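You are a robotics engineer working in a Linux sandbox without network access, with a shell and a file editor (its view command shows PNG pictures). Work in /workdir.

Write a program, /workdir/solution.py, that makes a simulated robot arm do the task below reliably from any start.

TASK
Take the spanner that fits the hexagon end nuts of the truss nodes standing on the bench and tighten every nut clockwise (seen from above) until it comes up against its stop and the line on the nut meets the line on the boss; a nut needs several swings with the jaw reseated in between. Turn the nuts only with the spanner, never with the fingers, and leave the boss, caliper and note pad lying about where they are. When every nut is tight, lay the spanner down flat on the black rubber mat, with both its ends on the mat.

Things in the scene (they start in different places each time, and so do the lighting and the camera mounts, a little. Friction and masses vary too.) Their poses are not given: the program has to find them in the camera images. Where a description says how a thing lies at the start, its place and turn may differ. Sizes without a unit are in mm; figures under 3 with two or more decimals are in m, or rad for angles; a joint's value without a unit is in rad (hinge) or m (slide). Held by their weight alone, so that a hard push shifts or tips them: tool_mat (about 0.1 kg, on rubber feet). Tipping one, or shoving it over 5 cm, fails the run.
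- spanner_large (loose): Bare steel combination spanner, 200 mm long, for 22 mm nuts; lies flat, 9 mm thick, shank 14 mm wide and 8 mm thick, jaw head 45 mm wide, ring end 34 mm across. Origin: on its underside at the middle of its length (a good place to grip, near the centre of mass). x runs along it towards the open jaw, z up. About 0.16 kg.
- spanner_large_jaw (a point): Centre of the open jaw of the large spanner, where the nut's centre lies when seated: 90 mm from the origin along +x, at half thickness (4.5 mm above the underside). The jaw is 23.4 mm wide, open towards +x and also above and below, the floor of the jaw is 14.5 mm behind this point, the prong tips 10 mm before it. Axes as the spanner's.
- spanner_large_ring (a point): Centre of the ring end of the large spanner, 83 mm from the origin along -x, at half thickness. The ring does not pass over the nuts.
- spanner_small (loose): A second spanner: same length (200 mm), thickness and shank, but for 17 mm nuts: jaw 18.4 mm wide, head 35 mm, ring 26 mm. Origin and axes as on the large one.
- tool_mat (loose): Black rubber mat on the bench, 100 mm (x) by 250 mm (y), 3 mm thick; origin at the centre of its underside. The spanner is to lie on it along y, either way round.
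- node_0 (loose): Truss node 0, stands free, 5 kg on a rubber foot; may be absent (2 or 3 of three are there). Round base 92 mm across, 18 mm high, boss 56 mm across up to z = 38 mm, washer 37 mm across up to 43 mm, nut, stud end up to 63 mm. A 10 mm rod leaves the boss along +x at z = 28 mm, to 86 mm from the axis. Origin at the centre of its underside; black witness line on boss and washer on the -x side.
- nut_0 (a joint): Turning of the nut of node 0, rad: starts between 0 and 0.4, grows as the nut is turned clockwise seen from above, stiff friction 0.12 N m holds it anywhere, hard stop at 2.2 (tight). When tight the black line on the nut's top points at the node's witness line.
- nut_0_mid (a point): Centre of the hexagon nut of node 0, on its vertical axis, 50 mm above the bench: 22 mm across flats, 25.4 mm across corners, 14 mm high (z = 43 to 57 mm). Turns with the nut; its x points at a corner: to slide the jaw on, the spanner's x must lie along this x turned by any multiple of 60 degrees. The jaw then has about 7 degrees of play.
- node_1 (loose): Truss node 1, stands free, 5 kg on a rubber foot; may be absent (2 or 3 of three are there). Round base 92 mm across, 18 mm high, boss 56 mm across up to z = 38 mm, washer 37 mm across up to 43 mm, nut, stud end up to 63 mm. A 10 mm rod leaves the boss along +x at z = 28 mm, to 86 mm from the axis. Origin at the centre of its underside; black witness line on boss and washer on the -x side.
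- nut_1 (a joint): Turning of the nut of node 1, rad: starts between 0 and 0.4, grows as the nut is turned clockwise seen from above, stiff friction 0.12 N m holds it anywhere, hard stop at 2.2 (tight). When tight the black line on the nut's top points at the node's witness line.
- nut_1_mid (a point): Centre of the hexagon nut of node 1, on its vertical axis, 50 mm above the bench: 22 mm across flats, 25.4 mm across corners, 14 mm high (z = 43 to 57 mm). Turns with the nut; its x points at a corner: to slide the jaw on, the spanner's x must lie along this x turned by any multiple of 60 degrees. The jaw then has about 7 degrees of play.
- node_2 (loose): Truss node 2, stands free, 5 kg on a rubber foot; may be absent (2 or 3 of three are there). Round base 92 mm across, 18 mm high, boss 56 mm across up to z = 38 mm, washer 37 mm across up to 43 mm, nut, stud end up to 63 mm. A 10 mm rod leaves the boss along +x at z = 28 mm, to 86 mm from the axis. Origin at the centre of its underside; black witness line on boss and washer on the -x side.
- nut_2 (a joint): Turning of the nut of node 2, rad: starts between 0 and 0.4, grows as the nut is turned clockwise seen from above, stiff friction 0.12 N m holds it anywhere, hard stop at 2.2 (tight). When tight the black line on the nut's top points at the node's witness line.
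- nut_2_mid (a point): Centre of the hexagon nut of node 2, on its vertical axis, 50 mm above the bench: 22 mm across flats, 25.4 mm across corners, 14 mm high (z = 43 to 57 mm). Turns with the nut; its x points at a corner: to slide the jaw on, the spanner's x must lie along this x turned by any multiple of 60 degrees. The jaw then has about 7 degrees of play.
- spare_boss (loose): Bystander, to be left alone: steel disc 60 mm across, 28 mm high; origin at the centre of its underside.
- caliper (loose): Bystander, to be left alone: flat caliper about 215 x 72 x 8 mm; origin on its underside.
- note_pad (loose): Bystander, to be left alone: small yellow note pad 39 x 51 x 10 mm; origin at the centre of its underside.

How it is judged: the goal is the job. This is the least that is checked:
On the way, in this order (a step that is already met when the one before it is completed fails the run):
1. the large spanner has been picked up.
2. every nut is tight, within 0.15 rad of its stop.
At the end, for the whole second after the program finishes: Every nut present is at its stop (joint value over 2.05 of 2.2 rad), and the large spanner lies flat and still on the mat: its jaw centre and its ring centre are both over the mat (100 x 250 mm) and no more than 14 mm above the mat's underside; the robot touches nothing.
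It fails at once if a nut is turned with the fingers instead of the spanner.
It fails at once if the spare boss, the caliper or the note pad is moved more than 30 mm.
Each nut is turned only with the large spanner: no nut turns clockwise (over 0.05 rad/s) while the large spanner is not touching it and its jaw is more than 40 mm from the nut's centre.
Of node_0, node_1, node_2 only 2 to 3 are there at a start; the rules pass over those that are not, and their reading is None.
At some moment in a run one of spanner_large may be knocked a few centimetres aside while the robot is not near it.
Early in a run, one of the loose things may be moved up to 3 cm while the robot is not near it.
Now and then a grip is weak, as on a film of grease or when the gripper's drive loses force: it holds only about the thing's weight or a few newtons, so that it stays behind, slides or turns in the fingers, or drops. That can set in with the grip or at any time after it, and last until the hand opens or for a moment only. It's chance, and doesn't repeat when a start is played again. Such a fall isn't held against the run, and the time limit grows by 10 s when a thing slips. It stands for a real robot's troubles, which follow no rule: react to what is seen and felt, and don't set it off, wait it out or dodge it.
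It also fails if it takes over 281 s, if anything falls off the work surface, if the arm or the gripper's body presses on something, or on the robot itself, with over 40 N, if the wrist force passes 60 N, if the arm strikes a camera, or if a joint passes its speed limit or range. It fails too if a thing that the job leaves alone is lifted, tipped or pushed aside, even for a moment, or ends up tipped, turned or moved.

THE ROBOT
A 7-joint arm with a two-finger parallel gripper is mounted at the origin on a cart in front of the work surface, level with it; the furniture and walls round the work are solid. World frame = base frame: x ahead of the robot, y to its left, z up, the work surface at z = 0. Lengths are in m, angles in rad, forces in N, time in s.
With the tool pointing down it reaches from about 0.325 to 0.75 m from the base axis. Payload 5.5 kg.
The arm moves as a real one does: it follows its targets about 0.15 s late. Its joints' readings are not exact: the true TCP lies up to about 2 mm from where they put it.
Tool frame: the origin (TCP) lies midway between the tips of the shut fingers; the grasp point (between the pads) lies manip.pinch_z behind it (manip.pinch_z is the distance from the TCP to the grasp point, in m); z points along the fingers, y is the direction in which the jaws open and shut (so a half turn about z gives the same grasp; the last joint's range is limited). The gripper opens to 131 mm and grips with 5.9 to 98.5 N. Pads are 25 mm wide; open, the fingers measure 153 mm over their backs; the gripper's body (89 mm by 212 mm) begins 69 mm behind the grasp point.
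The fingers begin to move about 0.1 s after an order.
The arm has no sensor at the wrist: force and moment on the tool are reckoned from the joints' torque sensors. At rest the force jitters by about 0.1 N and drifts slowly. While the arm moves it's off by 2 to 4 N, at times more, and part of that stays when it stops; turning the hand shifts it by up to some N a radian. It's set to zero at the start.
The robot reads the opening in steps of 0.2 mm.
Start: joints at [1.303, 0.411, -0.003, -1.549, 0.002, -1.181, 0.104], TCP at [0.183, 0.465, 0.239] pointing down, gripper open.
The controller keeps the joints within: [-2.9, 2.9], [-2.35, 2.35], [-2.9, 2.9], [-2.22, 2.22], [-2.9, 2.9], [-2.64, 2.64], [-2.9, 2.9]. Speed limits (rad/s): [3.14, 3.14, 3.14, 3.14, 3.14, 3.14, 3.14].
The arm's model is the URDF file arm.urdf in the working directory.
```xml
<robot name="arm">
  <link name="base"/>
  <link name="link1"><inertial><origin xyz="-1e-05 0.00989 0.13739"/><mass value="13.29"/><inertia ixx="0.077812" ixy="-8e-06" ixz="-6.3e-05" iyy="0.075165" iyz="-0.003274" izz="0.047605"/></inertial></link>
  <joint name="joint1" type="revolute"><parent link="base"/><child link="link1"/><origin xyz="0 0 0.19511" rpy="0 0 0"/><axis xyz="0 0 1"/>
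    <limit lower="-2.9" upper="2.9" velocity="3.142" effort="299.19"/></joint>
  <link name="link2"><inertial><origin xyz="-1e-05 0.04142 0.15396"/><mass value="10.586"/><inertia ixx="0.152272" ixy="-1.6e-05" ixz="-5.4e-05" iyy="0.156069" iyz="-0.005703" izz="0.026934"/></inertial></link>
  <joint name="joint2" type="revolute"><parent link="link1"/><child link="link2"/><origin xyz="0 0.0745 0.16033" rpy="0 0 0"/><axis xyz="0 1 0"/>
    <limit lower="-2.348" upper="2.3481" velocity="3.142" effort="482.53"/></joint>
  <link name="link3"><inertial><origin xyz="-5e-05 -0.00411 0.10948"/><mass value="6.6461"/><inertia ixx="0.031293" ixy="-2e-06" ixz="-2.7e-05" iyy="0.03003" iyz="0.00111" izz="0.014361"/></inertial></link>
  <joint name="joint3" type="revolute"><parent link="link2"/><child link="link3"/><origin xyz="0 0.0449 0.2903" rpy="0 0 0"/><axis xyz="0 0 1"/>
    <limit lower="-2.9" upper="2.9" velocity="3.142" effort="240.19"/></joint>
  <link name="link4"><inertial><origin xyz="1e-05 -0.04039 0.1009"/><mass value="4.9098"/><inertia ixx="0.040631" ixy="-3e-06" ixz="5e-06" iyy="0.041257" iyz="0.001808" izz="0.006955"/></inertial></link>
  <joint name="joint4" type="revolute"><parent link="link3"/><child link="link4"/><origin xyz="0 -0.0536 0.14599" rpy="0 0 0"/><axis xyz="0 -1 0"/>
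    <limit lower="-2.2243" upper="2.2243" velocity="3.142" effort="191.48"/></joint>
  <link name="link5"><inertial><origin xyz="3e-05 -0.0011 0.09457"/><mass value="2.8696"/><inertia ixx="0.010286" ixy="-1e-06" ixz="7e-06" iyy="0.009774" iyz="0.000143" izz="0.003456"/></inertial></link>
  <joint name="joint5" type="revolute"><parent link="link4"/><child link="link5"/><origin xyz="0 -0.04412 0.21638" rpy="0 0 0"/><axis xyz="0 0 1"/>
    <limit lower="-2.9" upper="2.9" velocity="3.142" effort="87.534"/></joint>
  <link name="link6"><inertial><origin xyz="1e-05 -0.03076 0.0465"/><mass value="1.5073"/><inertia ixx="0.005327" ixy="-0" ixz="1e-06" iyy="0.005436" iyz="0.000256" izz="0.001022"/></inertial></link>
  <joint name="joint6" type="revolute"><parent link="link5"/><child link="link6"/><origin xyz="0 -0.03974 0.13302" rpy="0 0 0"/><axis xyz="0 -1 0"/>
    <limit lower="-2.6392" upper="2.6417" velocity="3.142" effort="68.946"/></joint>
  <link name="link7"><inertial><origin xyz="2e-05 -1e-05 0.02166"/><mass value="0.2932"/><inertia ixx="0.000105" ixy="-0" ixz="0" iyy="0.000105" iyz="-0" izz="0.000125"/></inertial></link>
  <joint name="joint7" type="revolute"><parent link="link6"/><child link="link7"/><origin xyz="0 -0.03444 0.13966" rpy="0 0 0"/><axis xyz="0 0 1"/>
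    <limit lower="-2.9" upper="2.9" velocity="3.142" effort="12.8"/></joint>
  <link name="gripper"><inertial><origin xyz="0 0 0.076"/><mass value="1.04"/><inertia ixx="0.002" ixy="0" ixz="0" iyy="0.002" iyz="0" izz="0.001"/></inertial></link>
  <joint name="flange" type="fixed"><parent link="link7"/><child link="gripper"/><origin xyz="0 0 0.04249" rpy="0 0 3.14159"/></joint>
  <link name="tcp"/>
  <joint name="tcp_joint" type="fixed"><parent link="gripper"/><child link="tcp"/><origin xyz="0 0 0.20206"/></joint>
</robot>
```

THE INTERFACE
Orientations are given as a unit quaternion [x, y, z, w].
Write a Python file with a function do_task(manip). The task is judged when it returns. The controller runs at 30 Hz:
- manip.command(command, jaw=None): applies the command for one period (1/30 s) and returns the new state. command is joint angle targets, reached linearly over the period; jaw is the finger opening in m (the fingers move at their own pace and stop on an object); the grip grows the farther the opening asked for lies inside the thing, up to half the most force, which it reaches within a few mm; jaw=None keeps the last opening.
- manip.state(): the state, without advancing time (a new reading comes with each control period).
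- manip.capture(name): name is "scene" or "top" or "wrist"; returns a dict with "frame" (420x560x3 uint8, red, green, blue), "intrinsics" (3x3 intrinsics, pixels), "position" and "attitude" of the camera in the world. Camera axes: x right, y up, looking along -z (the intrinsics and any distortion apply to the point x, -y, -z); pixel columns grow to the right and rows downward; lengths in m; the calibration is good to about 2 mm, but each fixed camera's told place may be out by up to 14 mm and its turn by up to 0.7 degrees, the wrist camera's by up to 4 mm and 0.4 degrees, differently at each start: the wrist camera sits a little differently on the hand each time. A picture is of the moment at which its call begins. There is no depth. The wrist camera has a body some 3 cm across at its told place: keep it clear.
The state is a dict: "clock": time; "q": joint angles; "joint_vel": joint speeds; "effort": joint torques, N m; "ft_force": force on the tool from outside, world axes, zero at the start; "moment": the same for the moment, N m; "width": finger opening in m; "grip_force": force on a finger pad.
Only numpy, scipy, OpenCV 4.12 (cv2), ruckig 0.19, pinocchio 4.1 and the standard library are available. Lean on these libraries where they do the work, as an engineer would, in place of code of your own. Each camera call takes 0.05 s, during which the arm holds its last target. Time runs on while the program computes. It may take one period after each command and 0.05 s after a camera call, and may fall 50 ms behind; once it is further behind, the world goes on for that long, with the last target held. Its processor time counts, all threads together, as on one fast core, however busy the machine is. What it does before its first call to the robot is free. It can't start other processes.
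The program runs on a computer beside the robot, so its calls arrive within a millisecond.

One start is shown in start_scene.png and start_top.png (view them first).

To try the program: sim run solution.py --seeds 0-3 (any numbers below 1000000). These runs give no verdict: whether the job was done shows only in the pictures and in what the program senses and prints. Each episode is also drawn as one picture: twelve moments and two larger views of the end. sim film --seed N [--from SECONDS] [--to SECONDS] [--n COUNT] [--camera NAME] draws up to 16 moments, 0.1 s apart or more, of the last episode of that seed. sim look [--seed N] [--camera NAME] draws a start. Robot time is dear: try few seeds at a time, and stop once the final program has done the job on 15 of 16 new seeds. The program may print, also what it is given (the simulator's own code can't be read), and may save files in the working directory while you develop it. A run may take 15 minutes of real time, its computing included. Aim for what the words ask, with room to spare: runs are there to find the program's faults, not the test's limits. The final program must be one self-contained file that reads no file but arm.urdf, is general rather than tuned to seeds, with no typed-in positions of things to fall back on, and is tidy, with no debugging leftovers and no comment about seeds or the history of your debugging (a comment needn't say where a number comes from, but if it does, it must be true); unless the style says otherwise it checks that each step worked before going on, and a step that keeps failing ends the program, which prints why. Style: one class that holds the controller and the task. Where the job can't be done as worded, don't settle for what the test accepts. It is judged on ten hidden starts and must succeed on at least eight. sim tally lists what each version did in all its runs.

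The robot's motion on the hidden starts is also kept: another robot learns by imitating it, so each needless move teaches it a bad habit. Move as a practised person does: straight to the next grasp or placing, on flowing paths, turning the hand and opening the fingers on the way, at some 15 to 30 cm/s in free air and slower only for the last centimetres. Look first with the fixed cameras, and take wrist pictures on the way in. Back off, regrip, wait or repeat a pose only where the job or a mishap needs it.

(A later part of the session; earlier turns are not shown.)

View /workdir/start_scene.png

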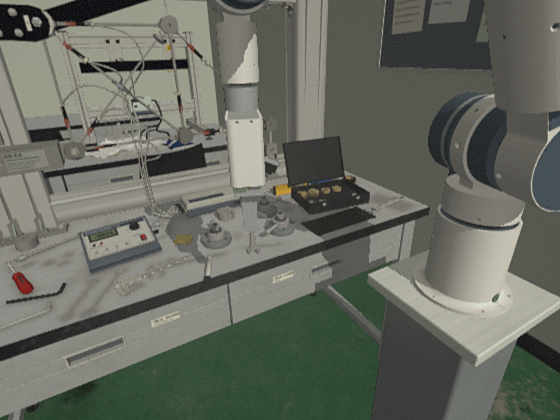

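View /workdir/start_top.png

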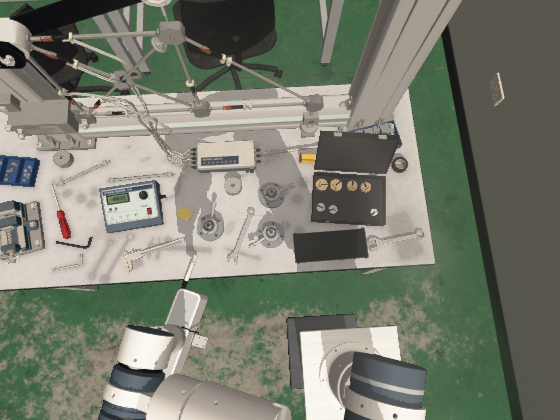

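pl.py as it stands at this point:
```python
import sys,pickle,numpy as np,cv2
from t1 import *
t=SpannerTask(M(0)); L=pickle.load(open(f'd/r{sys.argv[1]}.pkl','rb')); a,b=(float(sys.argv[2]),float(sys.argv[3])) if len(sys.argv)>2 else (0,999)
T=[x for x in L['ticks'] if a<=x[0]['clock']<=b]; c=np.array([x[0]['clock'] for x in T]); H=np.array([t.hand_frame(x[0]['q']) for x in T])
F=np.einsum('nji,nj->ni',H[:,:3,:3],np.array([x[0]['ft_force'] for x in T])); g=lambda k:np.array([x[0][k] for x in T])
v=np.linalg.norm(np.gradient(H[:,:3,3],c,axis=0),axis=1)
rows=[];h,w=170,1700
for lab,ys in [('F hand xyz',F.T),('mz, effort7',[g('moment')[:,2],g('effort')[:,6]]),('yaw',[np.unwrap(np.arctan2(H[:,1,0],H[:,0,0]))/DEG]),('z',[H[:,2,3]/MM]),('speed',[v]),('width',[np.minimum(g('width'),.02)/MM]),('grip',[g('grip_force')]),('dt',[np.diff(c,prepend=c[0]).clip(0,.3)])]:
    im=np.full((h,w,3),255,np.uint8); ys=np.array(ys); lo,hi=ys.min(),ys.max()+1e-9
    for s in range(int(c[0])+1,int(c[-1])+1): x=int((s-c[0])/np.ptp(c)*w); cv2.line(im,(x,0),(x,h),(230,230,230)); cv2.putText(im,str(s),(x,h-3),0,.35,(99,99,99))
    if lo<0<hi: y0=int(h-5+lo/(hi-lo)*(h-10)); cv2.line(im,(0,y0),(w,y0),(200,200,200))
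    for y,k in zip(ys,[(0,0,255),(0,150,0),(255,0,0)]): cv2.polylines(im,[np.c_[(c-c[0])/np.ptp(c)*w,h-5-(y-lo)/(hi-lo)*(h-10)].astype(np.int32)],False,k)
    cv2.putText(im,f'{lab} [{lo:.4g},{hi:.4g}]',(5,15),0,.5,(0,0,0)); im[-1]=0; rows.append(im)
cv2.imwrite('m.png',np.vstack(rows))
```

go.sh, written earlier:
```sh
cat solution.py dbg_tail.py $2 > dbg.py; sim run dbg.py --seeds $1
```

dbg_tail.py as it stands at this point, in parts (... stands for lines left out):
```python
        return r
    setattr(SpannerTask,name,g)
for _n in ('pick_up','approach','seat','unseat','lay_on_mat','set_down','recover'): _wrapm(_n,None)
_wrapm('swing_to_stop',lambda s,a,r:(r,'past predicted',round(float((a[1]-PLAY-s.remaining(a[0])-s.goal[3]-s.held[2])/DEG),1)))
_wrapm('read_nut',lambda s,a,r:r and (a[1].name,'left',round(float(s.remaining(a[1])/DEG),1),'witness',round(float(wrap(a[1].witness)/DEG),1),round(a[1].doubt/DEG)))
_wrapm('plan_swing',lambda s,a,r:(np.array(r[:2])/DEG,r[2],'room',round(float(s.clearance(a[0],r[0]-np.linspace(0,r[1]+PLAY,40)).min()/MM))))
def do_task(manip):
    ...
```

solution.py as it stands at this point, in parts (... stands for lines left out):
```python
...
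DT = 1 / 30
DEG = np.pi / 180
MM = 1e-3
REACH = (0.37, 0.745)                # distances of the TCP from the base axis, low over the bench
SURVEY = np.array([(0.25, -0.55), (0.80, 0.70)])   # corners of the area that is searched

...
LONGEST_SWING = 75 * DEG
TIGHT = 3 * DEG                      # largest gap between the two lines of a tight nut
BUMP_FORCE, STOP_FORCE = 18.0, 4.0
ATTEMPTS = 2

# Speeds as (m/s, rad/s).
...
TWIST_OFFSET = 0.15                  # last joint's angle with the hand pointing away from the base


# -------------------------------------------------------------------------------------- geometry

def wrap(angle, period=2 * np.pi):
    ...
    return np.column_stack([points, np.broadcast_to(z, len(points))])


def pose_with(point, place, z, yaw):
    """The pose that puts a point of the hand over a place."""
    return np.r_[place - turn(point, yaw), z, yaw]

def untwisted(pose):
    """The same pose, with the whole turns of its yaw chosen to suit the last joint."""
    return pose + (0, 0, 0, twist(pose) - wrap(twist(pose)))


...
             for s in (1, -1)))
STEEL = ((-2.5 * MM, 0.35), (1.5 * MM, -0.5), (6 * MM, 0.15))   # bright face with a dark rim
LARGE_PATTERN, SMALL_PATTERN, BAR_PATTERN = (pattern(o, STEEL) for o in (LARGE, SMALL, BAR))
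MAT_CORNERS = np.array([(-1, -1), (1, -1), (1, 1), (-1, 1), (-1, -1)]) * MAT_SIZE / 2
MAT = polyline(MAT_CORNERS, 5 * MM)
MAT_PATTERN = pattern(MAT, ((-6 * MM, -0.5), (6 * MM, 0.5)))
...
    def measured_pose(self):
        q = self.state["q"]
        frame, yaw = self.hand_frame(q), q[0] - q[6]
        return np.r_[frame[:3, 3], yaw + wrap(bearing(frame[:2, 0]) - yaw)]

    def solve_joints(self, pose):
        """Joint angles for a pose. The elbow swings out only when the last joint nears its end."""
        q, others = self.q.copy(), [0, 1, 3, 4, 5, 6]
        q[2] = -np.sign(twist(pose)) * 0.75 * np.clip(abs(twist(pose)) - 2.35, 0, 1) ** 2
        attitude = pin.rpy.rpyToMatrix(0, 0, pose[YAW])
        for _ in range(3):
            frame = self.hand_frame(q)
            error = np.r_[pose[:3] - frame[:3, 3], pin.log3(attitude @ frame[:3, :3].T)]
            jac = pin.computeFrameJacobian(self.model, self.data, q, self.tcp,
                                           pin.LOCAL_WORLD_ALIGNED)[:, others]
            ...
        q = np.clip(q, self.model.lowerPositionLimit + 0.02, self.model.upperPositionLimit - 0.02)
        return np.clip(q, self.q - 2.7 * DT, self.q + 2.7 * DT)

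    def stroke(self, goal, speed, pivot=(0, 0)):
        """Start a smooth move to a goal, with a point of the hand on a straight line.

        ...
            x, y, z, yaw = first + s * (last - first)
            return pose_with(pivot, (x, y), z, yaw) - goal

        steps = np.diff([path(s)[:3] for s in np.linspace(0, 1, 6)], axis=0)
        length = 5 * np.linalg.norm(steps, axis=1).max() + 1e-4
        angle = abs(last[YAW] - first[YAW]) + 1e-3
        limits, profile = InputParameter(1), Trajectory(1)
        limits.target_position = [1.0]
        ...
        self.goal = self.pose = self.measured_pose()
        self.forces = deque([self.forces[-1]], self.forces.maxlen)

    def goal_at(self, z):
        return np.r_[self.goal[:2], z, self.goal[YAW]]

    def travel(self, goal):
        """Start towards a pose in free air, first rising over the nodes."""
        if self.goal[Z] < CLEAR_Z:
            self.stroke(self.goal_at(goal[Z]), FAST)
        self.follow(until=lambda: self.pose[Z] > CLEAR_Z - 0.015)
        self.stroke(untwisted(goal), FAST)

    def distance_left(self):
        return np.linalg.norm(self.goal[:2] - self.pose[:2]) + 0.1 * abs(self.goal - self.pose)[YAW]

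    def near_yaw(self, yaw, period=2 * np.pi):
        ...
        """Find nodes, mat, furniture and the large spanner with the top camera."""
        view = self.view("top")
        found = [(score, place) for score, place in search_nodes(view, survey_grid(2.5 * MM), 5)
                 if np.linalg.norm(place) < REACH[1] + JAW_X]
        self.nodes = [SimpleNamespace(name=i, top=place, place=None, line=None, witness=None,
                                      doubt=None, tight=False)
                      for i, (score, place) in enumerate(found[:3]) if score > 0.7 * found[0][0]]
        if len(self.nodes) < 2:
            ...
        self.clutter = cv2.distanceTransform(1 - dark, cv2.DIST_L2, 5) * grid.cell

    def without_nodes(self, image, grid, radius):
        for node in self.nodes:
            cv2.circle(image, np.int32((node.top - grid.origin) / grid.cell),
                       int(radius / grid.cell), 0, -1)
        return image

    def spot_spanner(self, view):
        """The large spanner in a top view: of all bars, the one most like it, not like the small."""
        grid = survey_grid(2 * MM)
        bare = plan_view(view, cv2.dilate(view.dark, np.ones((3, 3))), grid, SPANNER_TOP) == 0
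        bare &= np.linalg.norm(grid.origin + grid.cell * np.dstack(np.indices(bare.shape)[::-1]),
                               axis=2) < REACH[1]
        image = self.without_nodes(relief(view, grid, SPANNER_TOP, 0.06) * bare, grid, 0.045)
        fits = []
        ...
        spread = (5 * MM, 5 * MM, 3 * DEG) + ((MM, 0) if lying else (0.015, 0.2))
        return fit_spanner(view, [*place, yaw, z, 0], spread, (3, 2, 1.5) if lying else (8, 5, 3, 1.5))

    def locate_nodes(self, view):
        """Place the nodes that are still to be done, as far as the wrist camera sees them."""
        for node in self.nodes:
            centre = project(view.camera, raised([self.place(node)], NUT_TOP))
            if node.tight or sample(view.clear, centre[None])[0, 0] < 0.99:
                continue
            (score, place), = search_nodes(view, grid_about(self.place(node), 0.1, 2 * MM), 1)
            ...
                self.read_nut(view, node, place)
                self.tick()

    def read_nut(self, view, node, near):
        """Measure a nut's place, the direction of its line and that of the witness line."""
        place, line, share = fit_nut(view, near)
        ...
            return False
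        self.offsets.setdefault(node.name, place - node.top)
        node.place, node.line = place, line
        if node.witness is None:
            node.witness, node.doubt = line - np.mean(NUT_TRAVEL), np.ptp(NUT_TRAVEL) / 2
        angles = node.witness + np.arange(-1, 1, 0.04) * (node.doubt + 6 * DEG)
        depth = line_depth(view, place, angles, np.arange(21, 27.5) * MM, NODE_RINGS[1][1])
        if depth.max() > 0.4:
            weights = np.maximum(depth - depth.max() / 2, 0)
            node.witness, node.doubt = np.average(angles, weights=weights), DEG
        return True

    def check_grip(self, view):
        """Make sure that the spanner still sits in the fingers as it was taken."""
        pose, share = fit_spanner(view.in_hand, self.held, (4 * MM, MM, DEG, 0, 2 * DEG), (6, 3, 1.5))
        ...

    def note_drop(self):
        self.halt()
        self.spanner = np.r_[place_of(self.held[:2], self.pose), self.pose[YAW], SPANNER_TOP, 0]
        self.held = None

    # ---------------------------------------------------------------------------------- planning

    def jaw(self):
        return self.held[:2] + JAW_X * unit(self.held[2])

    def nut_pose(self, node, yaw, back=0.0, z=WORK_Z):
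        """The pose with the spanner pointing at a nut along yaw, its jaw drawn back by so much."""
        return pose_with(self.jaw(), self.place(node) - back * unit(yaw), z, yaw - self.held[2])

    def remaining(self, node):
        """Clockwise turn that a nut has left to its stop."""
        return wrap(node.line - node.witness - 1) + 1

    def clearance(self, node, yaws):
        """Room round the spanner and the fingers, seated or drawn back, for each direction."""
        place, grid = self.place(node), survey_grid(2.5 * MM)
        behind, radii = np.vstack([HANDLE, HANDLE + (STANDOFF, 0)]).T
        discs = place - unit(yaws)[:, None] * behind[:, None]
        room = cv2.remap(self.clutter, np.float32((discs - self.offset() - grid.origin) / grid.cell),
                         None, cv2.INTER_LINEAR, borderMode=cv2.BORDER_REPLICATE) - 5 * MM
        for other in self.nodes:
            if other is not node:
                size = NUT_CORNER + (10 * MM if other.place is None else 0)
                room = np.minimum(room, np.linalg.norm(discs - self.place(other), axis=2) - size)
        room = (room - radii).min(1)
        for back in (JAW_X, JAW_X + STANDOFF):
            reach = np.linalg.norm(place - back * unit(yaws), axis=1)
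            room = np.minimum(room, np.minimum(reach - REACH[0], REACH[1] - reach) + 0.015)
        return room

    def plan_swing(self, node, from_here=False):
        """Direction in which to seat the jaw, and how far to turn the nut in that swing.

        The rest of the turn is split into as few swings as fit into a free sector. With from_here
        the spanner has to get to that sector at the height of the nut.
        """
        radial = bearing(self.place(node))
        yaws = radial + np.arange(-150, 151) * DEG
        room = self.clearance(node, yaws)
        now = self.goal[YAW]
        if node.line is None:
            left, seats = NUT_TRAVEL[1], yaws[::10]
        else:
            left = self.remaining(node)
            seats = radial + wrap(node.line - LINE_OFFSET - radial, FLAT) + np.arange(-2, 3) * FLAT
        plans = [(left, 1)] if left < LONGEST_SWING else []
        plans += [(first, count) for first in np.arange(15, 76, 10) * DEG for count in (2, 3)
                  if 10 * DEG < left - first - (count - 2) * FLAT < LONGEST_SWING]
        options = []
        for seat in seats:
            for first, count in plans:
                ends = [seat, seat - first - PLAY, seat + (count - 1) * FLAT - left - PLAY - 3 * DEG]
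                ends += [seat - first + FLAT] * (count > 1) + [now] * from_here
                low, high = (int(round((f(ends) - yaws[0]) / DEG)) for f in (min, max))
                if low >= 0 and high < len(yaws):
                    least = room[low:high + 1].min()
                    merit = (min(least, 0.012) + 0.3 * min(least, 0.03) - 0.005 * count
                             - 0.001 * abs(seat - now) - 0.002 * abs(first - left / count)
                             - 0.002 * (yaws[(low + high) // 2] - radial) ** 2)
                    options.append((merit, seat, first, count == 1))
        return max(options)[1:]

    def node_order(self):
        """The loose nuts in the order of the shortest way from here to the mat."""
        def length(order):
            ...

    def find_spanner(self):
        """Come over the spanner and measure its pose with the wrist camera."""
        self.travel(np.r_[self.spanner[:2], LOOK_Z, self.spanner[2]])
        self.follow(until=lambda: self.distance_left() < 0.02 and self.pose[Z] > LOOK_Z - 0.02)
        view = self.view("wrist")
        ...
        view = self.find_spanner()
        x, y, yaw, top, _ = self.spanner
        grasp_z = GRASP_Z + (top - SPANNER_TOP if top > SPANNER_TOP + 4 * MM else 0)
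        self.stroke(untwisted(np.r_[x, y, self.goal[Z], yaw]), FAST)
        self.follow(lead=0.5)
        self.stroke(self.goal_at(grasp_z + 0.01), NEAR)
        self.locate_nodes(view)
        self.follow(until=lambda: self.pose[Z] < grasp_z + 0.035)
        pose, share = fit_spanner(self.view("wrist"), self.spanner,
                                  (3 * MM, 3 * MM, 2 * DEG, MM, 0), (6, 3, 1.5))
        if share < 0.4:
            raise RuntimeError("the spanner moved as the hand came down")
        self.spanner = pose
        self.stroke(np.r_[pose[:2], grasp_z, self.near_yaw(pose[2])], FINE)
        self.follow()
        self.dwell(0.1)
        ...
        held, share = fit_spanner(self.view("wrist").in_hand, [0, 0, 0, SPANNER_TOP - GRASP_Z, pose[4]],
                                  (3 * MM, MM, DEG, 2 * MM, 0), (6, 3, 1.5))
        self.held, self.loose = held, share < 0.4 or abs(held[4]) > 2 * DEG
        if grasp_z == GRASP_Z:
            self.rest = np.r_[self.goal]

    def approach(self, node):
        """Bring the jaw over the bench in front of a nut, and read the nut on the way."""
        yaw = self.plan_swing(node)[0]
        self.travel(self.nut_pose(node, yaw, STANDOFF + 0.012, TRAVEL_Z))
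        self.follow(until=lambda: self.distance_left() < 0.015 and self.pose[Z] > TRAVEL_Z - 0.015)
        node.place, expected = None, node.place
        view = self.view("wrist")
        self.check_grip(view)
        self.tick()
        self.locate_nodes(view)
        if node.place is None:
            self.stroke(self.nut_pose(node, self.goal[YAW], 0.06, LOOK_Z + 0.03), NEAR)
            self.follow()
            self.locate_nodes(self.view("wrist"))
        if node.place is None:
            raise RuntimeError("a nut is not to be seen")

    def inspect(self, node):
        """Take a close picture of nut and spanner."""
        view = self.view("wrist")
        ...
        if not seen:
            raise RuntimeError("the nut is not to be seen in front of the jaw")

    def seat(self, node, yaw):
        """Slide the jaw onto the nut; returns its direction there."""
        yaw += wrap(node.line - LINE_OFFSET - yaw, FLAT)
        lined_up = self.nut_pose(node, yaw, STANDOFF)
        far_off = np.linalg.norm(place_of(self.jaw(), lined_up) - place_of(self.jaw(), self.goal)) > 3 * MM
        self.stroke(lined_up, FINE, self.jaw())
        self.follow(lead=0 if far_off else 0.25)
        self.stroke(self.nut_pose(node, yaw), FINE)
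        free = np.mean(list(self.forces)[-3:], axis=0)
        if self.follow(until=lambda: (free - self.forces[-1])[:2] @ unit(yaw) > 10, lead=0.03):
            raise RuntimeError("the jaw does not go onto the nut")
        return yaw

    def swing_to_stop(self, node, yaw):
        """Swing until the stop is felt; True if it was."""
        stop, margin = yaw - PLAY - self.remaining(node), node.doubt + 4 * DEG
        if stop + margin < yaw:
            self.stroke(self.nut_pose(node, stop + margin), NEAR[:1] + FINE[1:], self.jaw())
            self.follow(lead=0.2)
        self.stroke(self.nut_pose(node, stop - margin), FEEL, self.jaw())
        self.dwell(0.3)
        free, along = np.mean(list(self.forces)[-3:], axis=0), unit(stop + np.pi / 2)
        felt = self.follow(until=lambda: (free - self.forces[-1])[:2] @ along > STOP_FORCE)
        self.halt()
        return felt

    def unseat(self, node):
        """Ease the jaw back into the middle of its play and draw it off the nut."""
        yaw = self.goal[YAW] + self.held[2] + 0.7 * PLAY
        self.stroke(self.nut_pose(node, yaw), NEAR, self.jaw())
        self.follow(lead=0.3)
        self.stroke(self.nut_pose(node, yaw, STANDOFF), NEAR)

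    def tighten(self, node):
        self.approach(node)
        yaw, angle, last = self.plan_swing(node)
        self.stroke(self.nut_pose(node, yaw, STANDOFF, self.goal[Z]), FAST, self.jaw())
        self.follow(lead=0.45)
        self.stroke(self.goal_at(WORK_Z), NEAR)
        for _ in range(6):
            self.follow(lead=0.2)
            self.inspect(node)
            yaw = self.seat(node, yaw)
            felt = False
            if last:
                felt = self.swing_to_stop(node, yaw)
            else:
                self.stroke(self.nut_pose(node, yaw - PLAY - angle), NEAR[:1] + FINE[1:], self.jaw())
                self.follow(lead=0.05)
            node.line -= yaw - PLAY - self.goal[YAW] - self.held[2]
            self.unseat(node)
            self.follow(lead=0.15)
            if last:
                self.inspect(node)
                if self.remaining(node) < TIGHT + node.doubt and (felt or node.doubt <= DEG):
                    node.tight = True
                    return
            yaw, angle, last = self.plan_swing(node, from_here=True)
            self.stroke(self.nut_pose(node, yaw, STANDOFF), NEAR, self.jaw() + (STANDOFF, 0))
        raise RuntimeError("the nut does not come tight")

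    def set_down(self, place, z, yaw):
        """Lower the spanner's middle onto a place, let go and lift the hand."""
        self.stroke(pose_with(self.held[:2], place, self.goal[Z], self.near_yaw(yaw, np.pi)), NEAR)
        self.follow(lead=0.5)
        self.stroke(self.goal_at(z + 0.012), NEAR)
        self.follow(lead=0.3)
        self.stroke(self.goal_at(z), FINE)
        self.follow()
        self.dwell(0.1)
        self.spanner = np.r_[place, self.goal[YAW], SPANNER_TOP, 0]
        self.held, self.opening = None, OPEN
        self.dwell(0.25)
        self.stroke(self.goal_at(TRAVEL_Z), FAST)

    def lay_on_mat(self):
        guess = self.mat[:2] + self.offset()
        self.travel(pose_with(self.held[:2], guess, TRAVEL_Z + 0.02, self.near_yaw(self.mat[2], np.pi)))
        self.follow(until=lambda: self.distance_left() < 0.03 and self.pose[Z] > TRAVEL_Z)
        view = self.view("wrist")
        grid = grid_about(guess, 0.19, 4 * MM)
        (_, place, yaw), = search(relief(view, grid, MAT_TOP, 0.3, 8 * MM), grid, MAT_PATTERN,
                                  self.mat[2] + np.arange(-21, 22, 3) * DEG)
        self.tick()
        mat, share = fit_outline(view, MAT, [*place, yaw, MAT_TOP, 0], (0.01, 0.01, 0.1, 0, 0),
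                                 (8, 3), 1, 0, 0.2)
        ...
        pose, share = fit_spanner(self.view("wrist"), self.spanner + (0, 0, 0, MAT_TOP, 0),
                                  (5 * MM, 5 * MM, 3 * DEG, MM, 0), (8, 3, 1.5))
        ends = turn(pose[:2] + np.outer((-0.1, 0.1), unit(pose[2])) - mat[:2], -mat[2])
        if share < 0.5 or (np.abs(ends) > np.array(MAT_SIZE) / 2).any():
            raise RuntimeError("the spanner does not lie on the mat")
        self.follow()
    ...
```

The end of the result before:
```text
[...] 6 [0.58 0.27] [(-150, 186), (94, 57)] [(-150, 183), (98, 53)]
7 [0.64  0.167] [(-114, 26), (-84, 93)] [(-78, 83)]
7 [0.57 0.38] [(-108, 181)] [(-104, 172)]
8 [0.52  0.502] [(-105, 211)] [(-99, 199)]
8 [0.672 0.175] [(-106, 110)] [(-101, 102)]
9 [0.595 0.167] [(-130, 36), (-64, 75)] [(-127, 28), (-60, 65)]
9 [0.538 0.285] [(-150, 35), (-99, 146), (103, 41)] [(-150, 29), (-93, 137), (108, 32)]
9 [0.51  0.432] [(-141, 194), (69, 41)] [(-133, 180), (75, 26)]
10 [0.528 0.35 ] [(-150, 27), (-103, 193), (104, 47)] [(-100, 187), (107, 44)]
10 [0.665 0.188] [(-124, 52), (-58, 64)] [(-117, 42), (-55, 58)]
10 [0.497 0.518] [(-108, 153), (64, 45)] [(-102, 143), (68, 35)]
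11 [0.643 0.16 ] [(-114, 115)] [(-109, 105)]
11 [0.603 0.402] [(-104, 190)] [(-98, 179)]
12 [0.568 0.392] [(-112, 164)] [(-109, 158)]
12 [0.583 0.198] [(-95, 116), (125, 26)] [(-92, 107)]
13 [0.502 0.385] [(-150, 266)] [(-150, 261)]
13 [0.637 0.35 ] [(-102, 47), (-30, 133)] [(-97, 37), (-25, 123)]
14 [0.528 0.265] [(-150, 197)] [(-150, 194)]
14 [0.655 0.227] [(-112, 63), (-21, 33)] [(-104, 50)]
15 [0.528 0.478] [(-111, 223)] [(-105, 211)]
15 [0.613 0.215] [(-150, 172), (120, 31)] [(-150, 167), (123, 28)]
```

```bash
cd /workdir; python - <<'E'
s=open('solution.py').read()
def between(a,b,new):
    global s
    i=s.index(a); j=s.index(b,i); s=s[:i]+new+s[j:]
between("REACH = (0.37","# -------------------------------------------------------------------------------------- geometry",'''REACH = 0.75
SURVEY = np.array([(0.25, -0.55), (0.80, 0.70)])   # corners of the area that is searched

SPANNER_TOP, SHANK, JAW_X = 9 * MM, 14 * MM, 90 * MM
NUT_TOP, NUT_CORNER, STUD_TOP = 57 * MM, 12.7 * MM, 63 * MM
NUT_TRAVEL = (1.8, 2.2)              # least and most turn from a nut's start to its stop
FLAT = 60 * DEG                      # from one seating of the jaw to the next
LINE_OFFSET = NUT_TRAVEL[1] - 2 * FLAT   # from a corner of the nut anticlockwise to the line on it
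MAT_SIZE, MAT_TOP = np.array((0.25, 0.10)), 3 * MM
PAD_HALF_WIDTH, PAD_THICKNESS, PAD_HEIGHTS = 11.45 * MM, 3 * MM, (3.2 * MM, 50.1 * MM)

OPEN = 36 * MM
GRASP_Z = 3 * MM                     # height of the TCP over the underside of the spanner
WORK_Z = 52.5 * MM                   # height of the jaw's centre on a nut, clear of the washer
TRAVEL_Z = 0.10                      # height of the jaw between the nodes
LOOK_Z = 0.15
RAKE = 11 * DEG                      # the handle is held up so that it passes over other nodes
STANDOFF = 24 * MM                   # jaw drawn back until it clears the corners of the nut
LEAD = 16 * DEG                      # play and give: how far the jaw runs ahead of a turning nut
PRESS = 6 * DEG                      # further swing that presses the nut against its stop
LONGEST_TURN = 72 * DEG              # of a nut in one swing
TIGHT = 3 * DEG                      # largest gap between the two lines of a tight nut
BUMP_FORCE, JAM_FORCE, STOP_FORCE = 18.0, 11.0, 5.0
ATTEMPTS = 5

# Speeds as (m/s, rad/s).
FAST, NEAR, SWING, FINE, FEEL = (0.28, 1.7), (0.17, 1.4), (0.12, 1.0), (0.06, 0.9), (0.03, 0.25)

# A pose is [x, y, z, yaw, tilt] of the TCP; a positive tilt dips the jaw.
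# The hand's axes are: the tool's x, left of it, and up.
Z, YAW, TILT = 2, 3, 4
TWIST_OFFSET = 0.15                  # last joint's angle with the hand pointing away from the base


''')
between("def pose_with","def twist",'''def attitude(pose):
    return pin.rpy.rpyToMatrix(0, pose[TILT], pose[YAW])


def pose_with(point, target, yaw, tilt=0.0):
    """The pose that puts a point of the hand on a target."""
    return np.r_[target - pin.rpy.rpyToMatrix(0, tilt, yaw) @ point, yaw, tilt]


def in_world(point, pose):
    return pose[:3] + attitude(pose) @ point


''')
s=s.replace("pose + (0, 0, 0, twist(pose) - wrap(twist(pose)))","pose + (0, 0, 0, twist(pose) - wrap(twist(pose)), 0)")
s=s.replace("yaw + wrap(bearing(frame[:2, 0]) - yaw)]","yaw + wrap(bearing(frame[:2, 0]) - yaw), -np.arcsin(frame[2, 0])]")
s=s.replace("        attitude = pin.rpy.rpyToMatrix(0, 0, pose[YAW])\n","").replace("pin.log3(attitude @","pin.log3(attitude(pose) @")
between("    def stroke(","        steps = np.diff",'''    def stroke(self, goal, speed, pivot=(0, 0, 0)):
        """Start a smooth move to a goal, with a point of the hand on a straight line.

        Strokes that overlap in time add up to one flowing path.
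        """
        first, last = (np.r_[in_world(pivot, p), p[YAW:]] for p in (self.goal, goal))

        def path(s):
            now = first + s * (last - first)
            return pose_with(pivot, now[:3], *now[YAW:]) - goal

''')
s=s.replace("angle = abs(last[YAW] - first[YAW]) + 1e-3","angle = np.linalg.norm((last - first)[YAW:] * (1, 2)) + 1e-3")
between("    def goal_at","    def distance_left",'''    def goal_at(self, z):
        return np.r_[self.goal[:2], z, self.goal[YAW:]]

    def travel(self, goal):
        """Start towards a pose in free air, first rising over the nodes."""
        dip = JAW_X * np.sin(self.goal[TILT])
        if self.goal[Z] - dip < STUD_TOP + 0.02:
            self.stroke(self.goal_at(max(goal[Z], TRAVEL_Z + dip)), FAST)
        self.follow(until=lambda: self.pose[Z] - dip > STUD_TOP - 5 * MM)
        self.stroke(untwisted(goal), FAST)

''')
s=s.replace("grid.cell * np.dstack(np.indices(bare.shape)[::-1]),\n                               axis=2) < REACH[1]","grid.cell * np.dstack(np.indices(bare.shape)[::-1]),\n                               axis=2) < REACH").replace("< REACH[1] + JAW_X]","< REACH + 0.03]")
s=s.replace("doubt=None, tight=False","sure=False, tight=False")
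between("        if node.witness is None:","    def check_grip",'''        if node.witness is None:
            node.witness = line - np.mean(NUT_TRAVEL)
        angles = node.witness + np.arange(-1, 1, 0.03) * (8 if node.sure else 18) * DEG
        depth = line_depth(view, place, angles, np.arange(21, 27.5) * MM, NODE_RINGS[1][1])
        if depth.max() > 0.4 and max(depth[0], depth[-1]) < depth.max() / 2:
            node.witness = np.average(angles, weights=np.maximum(depth - depth.max() / 2, 0))
            node.sure = True
        return True

''')
s=s.replace("np.r_[place_of(self.held[:2], self.pose), self.pose[YAW], SPANNER_TOP, 0]","np.r_[self.pose[:2], self.pose[YAW], SPANNER_TOP, 0]")
between("    def jaw(self)","    def remaining",'''    def jaw(self):
        return np.r_[self.held[:2] + JAW_X * unit(self.held[2]), SPANNER_TOP / 2 - GRASP_Z]

    def nut_pose(self, node, yaw, back=0.0, z=WORK_Z):
        """The pose with the spanner pointing at a nut along yaw, its jaw drawn back by so much."""
        return pose_with(self.jaw(), np.r_[self.place(node) - back * unit(yaw), z],
                         yaw - self.held[2], RAKE)

''')
between("    def clearance","    def node_order",'''    def clearance(self, node, yaws):
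        """Room round the spanner and the fingers, seated or drawn back, for each direction."""
        grid = survey_grid(2.5 * MM)
        behind, radii = np.vstack([HANDLE, HANDLE + (STANDOFF, 0)]).T
        discs = self.place(node) - unit(yaws)[:, None] * behind[:, None]
        room = cv2.remap(self.clutter, np.float32((discs - self.offset() - grid.origin) / grid.cell),
                         None, cv2.INTER_LINEAR, borderMode=cv2.BORDER_REPLICATE) - radii
        headroom = WORK_Z - SPANNER_TOP / 2 + np.tile(HANDLE[:, 0], 2) * np.sin(RAKE) - STUD_TOP
        for other in self.nodes:
            if other is not node:
                beside = np.linalg.norm(discs - self.place(other), axis=2) - NUT_CORNER / 2 - radii
                room = np.minimum(room, np.maximum(beside, headroom))
        return room.min(1)

    def plan_swing(self, node):
        """Direction in which to seat the jaw, how far to turn the nut, and whether that ends it.

        The rest of the turn is split into as few swings as fit into a free sector on the robot's
        side of the nut.
        """
        radial, now = bearing(self.place(node)), self.goal[YAW]
        yaws = radial + np.arange(-110, 111) * DEG
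        room = self.clearance(node, yaws)
        if node.line is None:
            left, seats = NUT_TRAVEL[1], yaws[::10]
        else:
            left = self.remaining(node)
            seats = radial + wrap(node.line - LINE_OFFSET - radial, FLAT) + np.arange(-1, 2) * FLAT
        plans = [(left, 1)] if left < LONGEST_TURN else []
        plans += [(first, count) for first in np.arange(20, 71, 10) * DEG for count in (2, 3)
                  if 10 * DEG < left - first - (count - 2) * FLAT < LONGEST_TURN]
        options = []
        for seat in seats:
            for first, count in plans:
                ends = [seat, seat - first - LEAD, seat + (count - 1) * FLAT - left - LEAD - PRESS]
                ends += [seat - first + FLAT] * (count > 1)
                low, high = (int(round((f(ends) - yaws[0]) / DEG)) for f in (min, max))
                if low >= 0 and high < len(yaws):
                    least = room[low:high + 1].min()
                    merit = (min(least, 0.006) + 0.2 * min(least, 0.025) - 0.006 * count
                             - 0.001 * abs(seat - now) - 0.002 * abs(first - left / count)
                             - 0.003 * (yaws[(low + high) // 2] - radial) ** 2)
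                    options.append((merit, seat, first, count == 1))
        return max(options)[1:]

''')
s=s.replace("LOOK_Z, self.spanner[2]])","LOOK_Z, self.spanner[2], 0])").replace("np.r_[x, y, self.goal[Z], yaw]","np.r_[x, y, self.goal[Z], yaw, 0]").replace("grasp_z, self.near_yaw(pose[2])]","grasp_z, self.near_yaw(pose[2]), 0]")
s=s.replace("""        if grasp_z == GRASP_Z:
            self.rest = np.r_[self.goal]
""","")
between("    def approach","    def inspect",'''    def approach(self, node):
        """Bring the jaw over the bench in front of a nut, and read the nut on the way."""
        self.travel(self.nut_pose(node, self.plan_swing(node)[0], STANDOFF + 5 * MM, TRAVEL_Z))
        self.follow(until=lambda: self.distance_left() < 0.012 and self.time_left() < 0.35)
        view = self.view("wrist")
        self.check_grip(view)
        self.tick()
        if not self.locate_node(view, node):
            self.stroke(self.nut_pose(node, self.goal[YAW], 0.04, LOOK_Z + 0.03), NEAR)
            self.follow()
            if not self.locate_node(self.view("wrist"), node):
                raise RuntimeError("a nut is not to be seen")

''')
between("    def locate_nodes","    def read_nut",'''    def locate_node(self, view, node):
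        """Seek a node round where it is thought to stand, and read its nut; True if that worked."""
        centre = project(view.camera, raised([self.place(node)], NUT_TOP))
        if not (0 < centre[0, 0] < view.grey.shape[1] and 0 < centre[0, 1] < view.grey.shape[0]):
            return False
        (score, place), = search_nodes(view, grid_about(self.place(node), 0.09, 2 * MM), 1)
        self.tick()
        return score > 0.15 and self.read_nut(view, node, place)

''')
s=s.replace("        self.locate_nodes(view)\n        self.follow(until=lambda: self.pose[Z] < grasp_z","        for node in self.nodes:\n            if node.place is None:\n                self.locate_node(view, node)\n        self.follow(until=lambda: self.pose[Z] < grasp_z")
between("    def seat(","    def lay_on_mat",'''    def seat(self, node, yaw):
        """Slide the jaw onto the nut; returns its direction there."""
        yaw += wrap(node.line - LINE_OFFSET - yaw, FLAT)
        lined_up = self.nut_pose(node, yaw, STANDOFF)
        miss = np.linalg.norm(in_world(self.jaw(), lined_up) - in_world(self.jaw(), self.goal))
        self.stroke(lined_up, FINE, self.jaw())
        self.follow(lead=0.1 if miss > 3 * MM else 0.25)
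        self.stroke(self.nut_pose(node, yaw), FINE)
        if self.follow(until=self.resistance(unit(yaw), JAM_FORCE), lead=0.1):
            raise RuntimeError("the jaw does not go onto the nut")
        return yaw

    def resistance(self, direction, limit):
        """A test for whether the force against a horizontal direction has grown past a limit."""
        free = np.mean(list(self.forces)[-3:], axis=0)
        return lambda: (free - self.forces[-1])[:2] @ direction > limit

    def swing(self, node, yaw, angle, to_stop):
        """Turn the nut clockwise by an angle, or slowly up against its stop."""
        if to_stop:
            if not node.sure:
                raise RuntimeError("the witness line is not to be seen")
            angle = self.remaining(node)
        end = yaw - angle - LEAD
        self.stroke(self.nut_pose(node, end + to_stop * PRESS), SWING, self.jaw())
        self.follow(lead=0.3 if to_stop else 0.1)
        if to_stop:
            self.stroke(self.nut_pose(node, end - PRESS), FEEL, self.jaw())
            self.dwell(0.4)
            if self.follow(until=self.resistance(unit(end + np.pi / 2), STOP_FORCE)):
                self.halt()
        node.line -= angle

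    def unseat(self, node):
        """Take the load off the jaw and draw it off the nut; returns its direction then."""
        yaw = self.goal[YAW] + self.held[2] + LEAD / 2
        self.stroke(self.nut_pose(node, yaw), NEAR, self.jaw())
        self.follow(lead=0.4)
        self.stroke(self.nut_pose(node, yaw, STANDOFF), NEAR)
        return yaw

    def circle_to(self, node, yaw, z, speed):
        """Move the drawn-back jaw round a nut."""
        goal = self.nut_pose(node, yaw, STANDOFF, z)
        self.stroke(goal, speed, attitude(goal).T @ (np.r_[node.place, z] - goal[:3]))

    def tighten(self, node):
        self.approach(node)
        yaw, angle, last = self.plan_swing(node)
        self.circle_to(node, yaw, in_world(self.jaw(), self.goal)[Z], FAST)
        self.follow(lead=0.5)
        self.stroke(self.nut_pose(node, yaw, STANDOFF), NEAR)
        for _ in range(6):
            self.follow(lead=0.15)
            self.inspect(node)
            yaw = self.seat(node, yaw)
            self.swing(node, yaw, angle, last)
            self.unseat(node)
            self.follow(lead=0.1 if last else 0.3)
            if last:
                self.inspect(node)
                if self.remaining(node) < TIGHT:
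                    node.tight = True
                    return
            yaw, angle, last = self.plan_swing(node)
            self.circle_to(node, yaw, WORK_Z, NEAR)
        raise RuntimeError("the nut does not come tight")

    def set_down(self, place, z, yaw):
        """Lower the spanner's middle onto a place, let go and lift the hand."""
        self.stroke(pose_with(np.r_[self.held[:2], 0], np.r_[place, self.goal[Z]],
                              self.near_yaw(yaw, np.pi)), NEAR)
        self.follow(lead=0.6)
        self.stroke(self.goal_at(z + 0.012), NEAR)
        self.follow(lead=0.3)
        self.stroke(self.goal_at(z), FINE)
        self.follow()
        self.dwell(0.1)
        self.spanner = np.r_[place, self.goal[YAW], SPANNER_TOP, 0]
        self.held, self.opening = None, OPEN
        self.dwell(0.2)
        self.stroke(self.goal_at(TRAVEL_Z), FAST)

''')
s=s.replace("self.travel(pose_with(self.held[:2], guess, TRAVEL_Z + 0.02, self.near_yaw(self.mat[2], np.pi)))","self.travel(np.r_[guess, TRAVEL_Z + 0.02, self.near_yaw(self.mat[2], np.pi), 0])").replace("np.array(MAT_SIZE) / 2","MAT_SIZE / 2")
s=s.replace("ATTEMPTS = 5","ATTEMPTS = 2")
open('solution.py','w').write(s)
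d=open('dbg_tail.py').read()
d=d.replace("""_wrapm('swing_to_stop',lambda s,a,r:(r,'past predicted',round(float((a[1]-PLAY-s.remaining(a[0])-s.goal[3]-s.held[2])/DEG),1)))""","""_wrapm('swing',lambda s,a,r:(a[3],'lead',round(float(wrap(a[0].line-LINE_OFFSET-s.goal[3],FLAT)/DEG),1)))""").replace("round(a[1].doubt/DEG)","a[1].sure").replace("+PLAY","+LEAD")
open('dbg_tail.py','w').write(d)
E
rm -f d/r*; sh go.sh 6; cat d/r*.txt; python pl.py 1095
```

View /workdir/m.png

```text
seed 6: ran (33.55 s, 0.88 s of it while the program computed)
  peaks (forces smoothed over 0.04 s; joint_speed as a share of its limit): {'wrist_N': 8.2, 'joint_speed': 0.56}
  printed:
    Done: 2 nuts are tight and the spanner lies on the mat.
    LOG 1095
seed 6 drawn, picture: /workdir/pics/film_21_6.png
1 run
  0.00 pic 0 wrist
  0.00 pic 1 top
  0.00 pick_up
  2.35 pic 2 wrist
  2.43     fit_spanner (array([430.08, 330.34,  95.16,   9.24,   0.  ]), 0.83)
  2.50     fit_nut (array([583.08, 274.5 ]), 118.8, 0.88)
  2.50    read_nut (1, 'left', 104.7, 'witness', 14.2, True)
  3.33 pic 3 wrist
  3.33     fit_spanner (array([430.52, 330.17,  95.68,   9.62,   0.  ]), 0.79)
  4.32 pic 4 wrist
  4.32     fit_spanner (array([-0.15,  0.07, -0.03,  7.17,  0.  ]), 0.85)
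  4.32 approach
  4.32    plan_swing (array([52.79, 60.  ]), False, 'room', 28)
  5.90 pic 5 wrist
  5.90     fit_spanner (array([-0.07,  0.16, -0.13,  7.17,  0.14]), 0.89)
  6.02     fit_nut (array([581.84, 274.62]), 118.7, 0.98)
  6.02    read_nut (1, 'left', 104.0, 'witness', 14.8, True)
  6.02    plan_swing (array([52.67, 60.  ]), False, 'room', 30)
  6.68 pic 6 wrist
  6.68     fit_nut (array([581.48, 274.75]), 118.6, 0.96)
  6.68    read_nut (1, 'left', 103.7, 'witness', 14.9, True)
  6.77     fit_spanner (array([-0.04,  0.11, -0.08,  7.17,  0.2 ]), 0.88)
  6.77 seat
  9.07    swing (False, 'lead', 15.9)
  9.07 unseat
  9.67    plan_swing (array([52.55, 43.72]), True, 'room', 31)
 10.93 pic 7 wrist
 10.93     fit_nut (array([581.57, 274.73]), 60.0, 0.96)
 10.93    read_nut (1, 'left', 45.1, 'witness', 14.9, True)
 11.02     fit_spanner (array([ 0.01,  0.32, -0.24,  7.17,  0.34]), 0.91)
 11.02 seat
 13.92    swing (True, 'lead', 21.8)
 13.92 unseat
 14.72 pic 8 wrist
 14.72     fit_nut (array([582.09, 274.55]), 15.3, 0.96)
 14.72    read_nut (1, 'left', 0.5, 'witness', 14.8, True)
 14.80     fit_spanner (array([-0.02,  0.39, -0.31,  7.17,  0.13]), 0.96)
 14.80 approach
 14.80    plan_swing (array([-5.97, 40.  ]), False, 'room', 5)
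 15.90 pic 9 wrist
 15.90     fit_spanner (array([-0.01, -0.18,  0.07,  7.17,  0.42]), 0.92)
 16.02     fit_nut (array([610.22, 151.34]), -70.2, 0.98)
 16.02    read_nut (0, 'left', 107.1, 'witness', -177.2, True)
 16.02    plan_swing (array([-16.22,  30.  ]), False, 'room', 5)
 16.85 pic 10 wrist
 16.85     fit_nut (array([609.88, 151.48]), -70.3, 0.98)
 16.85    read_nut (0, 'left', 107.3, 'witness', -177.6, True)
 16.93     fit_spanner (array([-0.01,  0.28, -0.25,  7.17,  0.34]), 0.91)
 16.93 seat
 18.70    swing (False, 'lead', 15.8)
 18.70 unseat
 19.30    plan_swing (array([13.67, 60.  ]), False, 'room', 5)
 20.57 pic 11 wrist
 20.57     fit_nut (array([609.63, 151.65]), -99.6, 0.98)
 20.57    read_nut (0, 'left', 77.9, 'witness', -177.5, True)
 20.65     fit_spanner (array([ 0.  ,  0.08, -0.08,  7.17,  0.25]), 0.86)
 20.65 seat
 22.98    swing (False, 'lead', 15.9)
 22.98 unseat
 23.58    plan_swing (array([14.36, 17.88]), True, 'room', 8)
 24.85 pic 12 wrist
 24.85     fit_nut (array([609.65, 151.66]), -156.4, 0.98)
 24.85    read_nut (0, 'left', 21.1, 'witness', -177.5, True)
 24.93     fit_spanner (array([ 0.02,  0.31, -0.24,  7.17,  0.36]), 0.91)
 24.93 seat
 27.20    swing (True, 'lead', 16.7)
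 27.20 unseat
 28.00 pic 13 wrist
 28.00     fit_nut (array([609.74, 151.5 ]), -177.0, 0.98)
 28.00    read_nut (0, 'left', 0.3, 'witness', -177.4, True)
 28.08     fit_spanner (array([-0.  ,  0.15, -0.13,  7.17,  0.11]), 0.86)
 28.08 lay_on_mat
 29.42 pic 14 wrist
 29.53     fit_spanner (array([ 0.03, -0.4 ,  0.09,  7.17,  1.64]), 0.86)
 29.53 set_down
 32.03 pic 15 wrist
 32.03     fit_spanner (array([429.91,  97.95, -88.67,  17.75,   0.  ]), 0.95)
```

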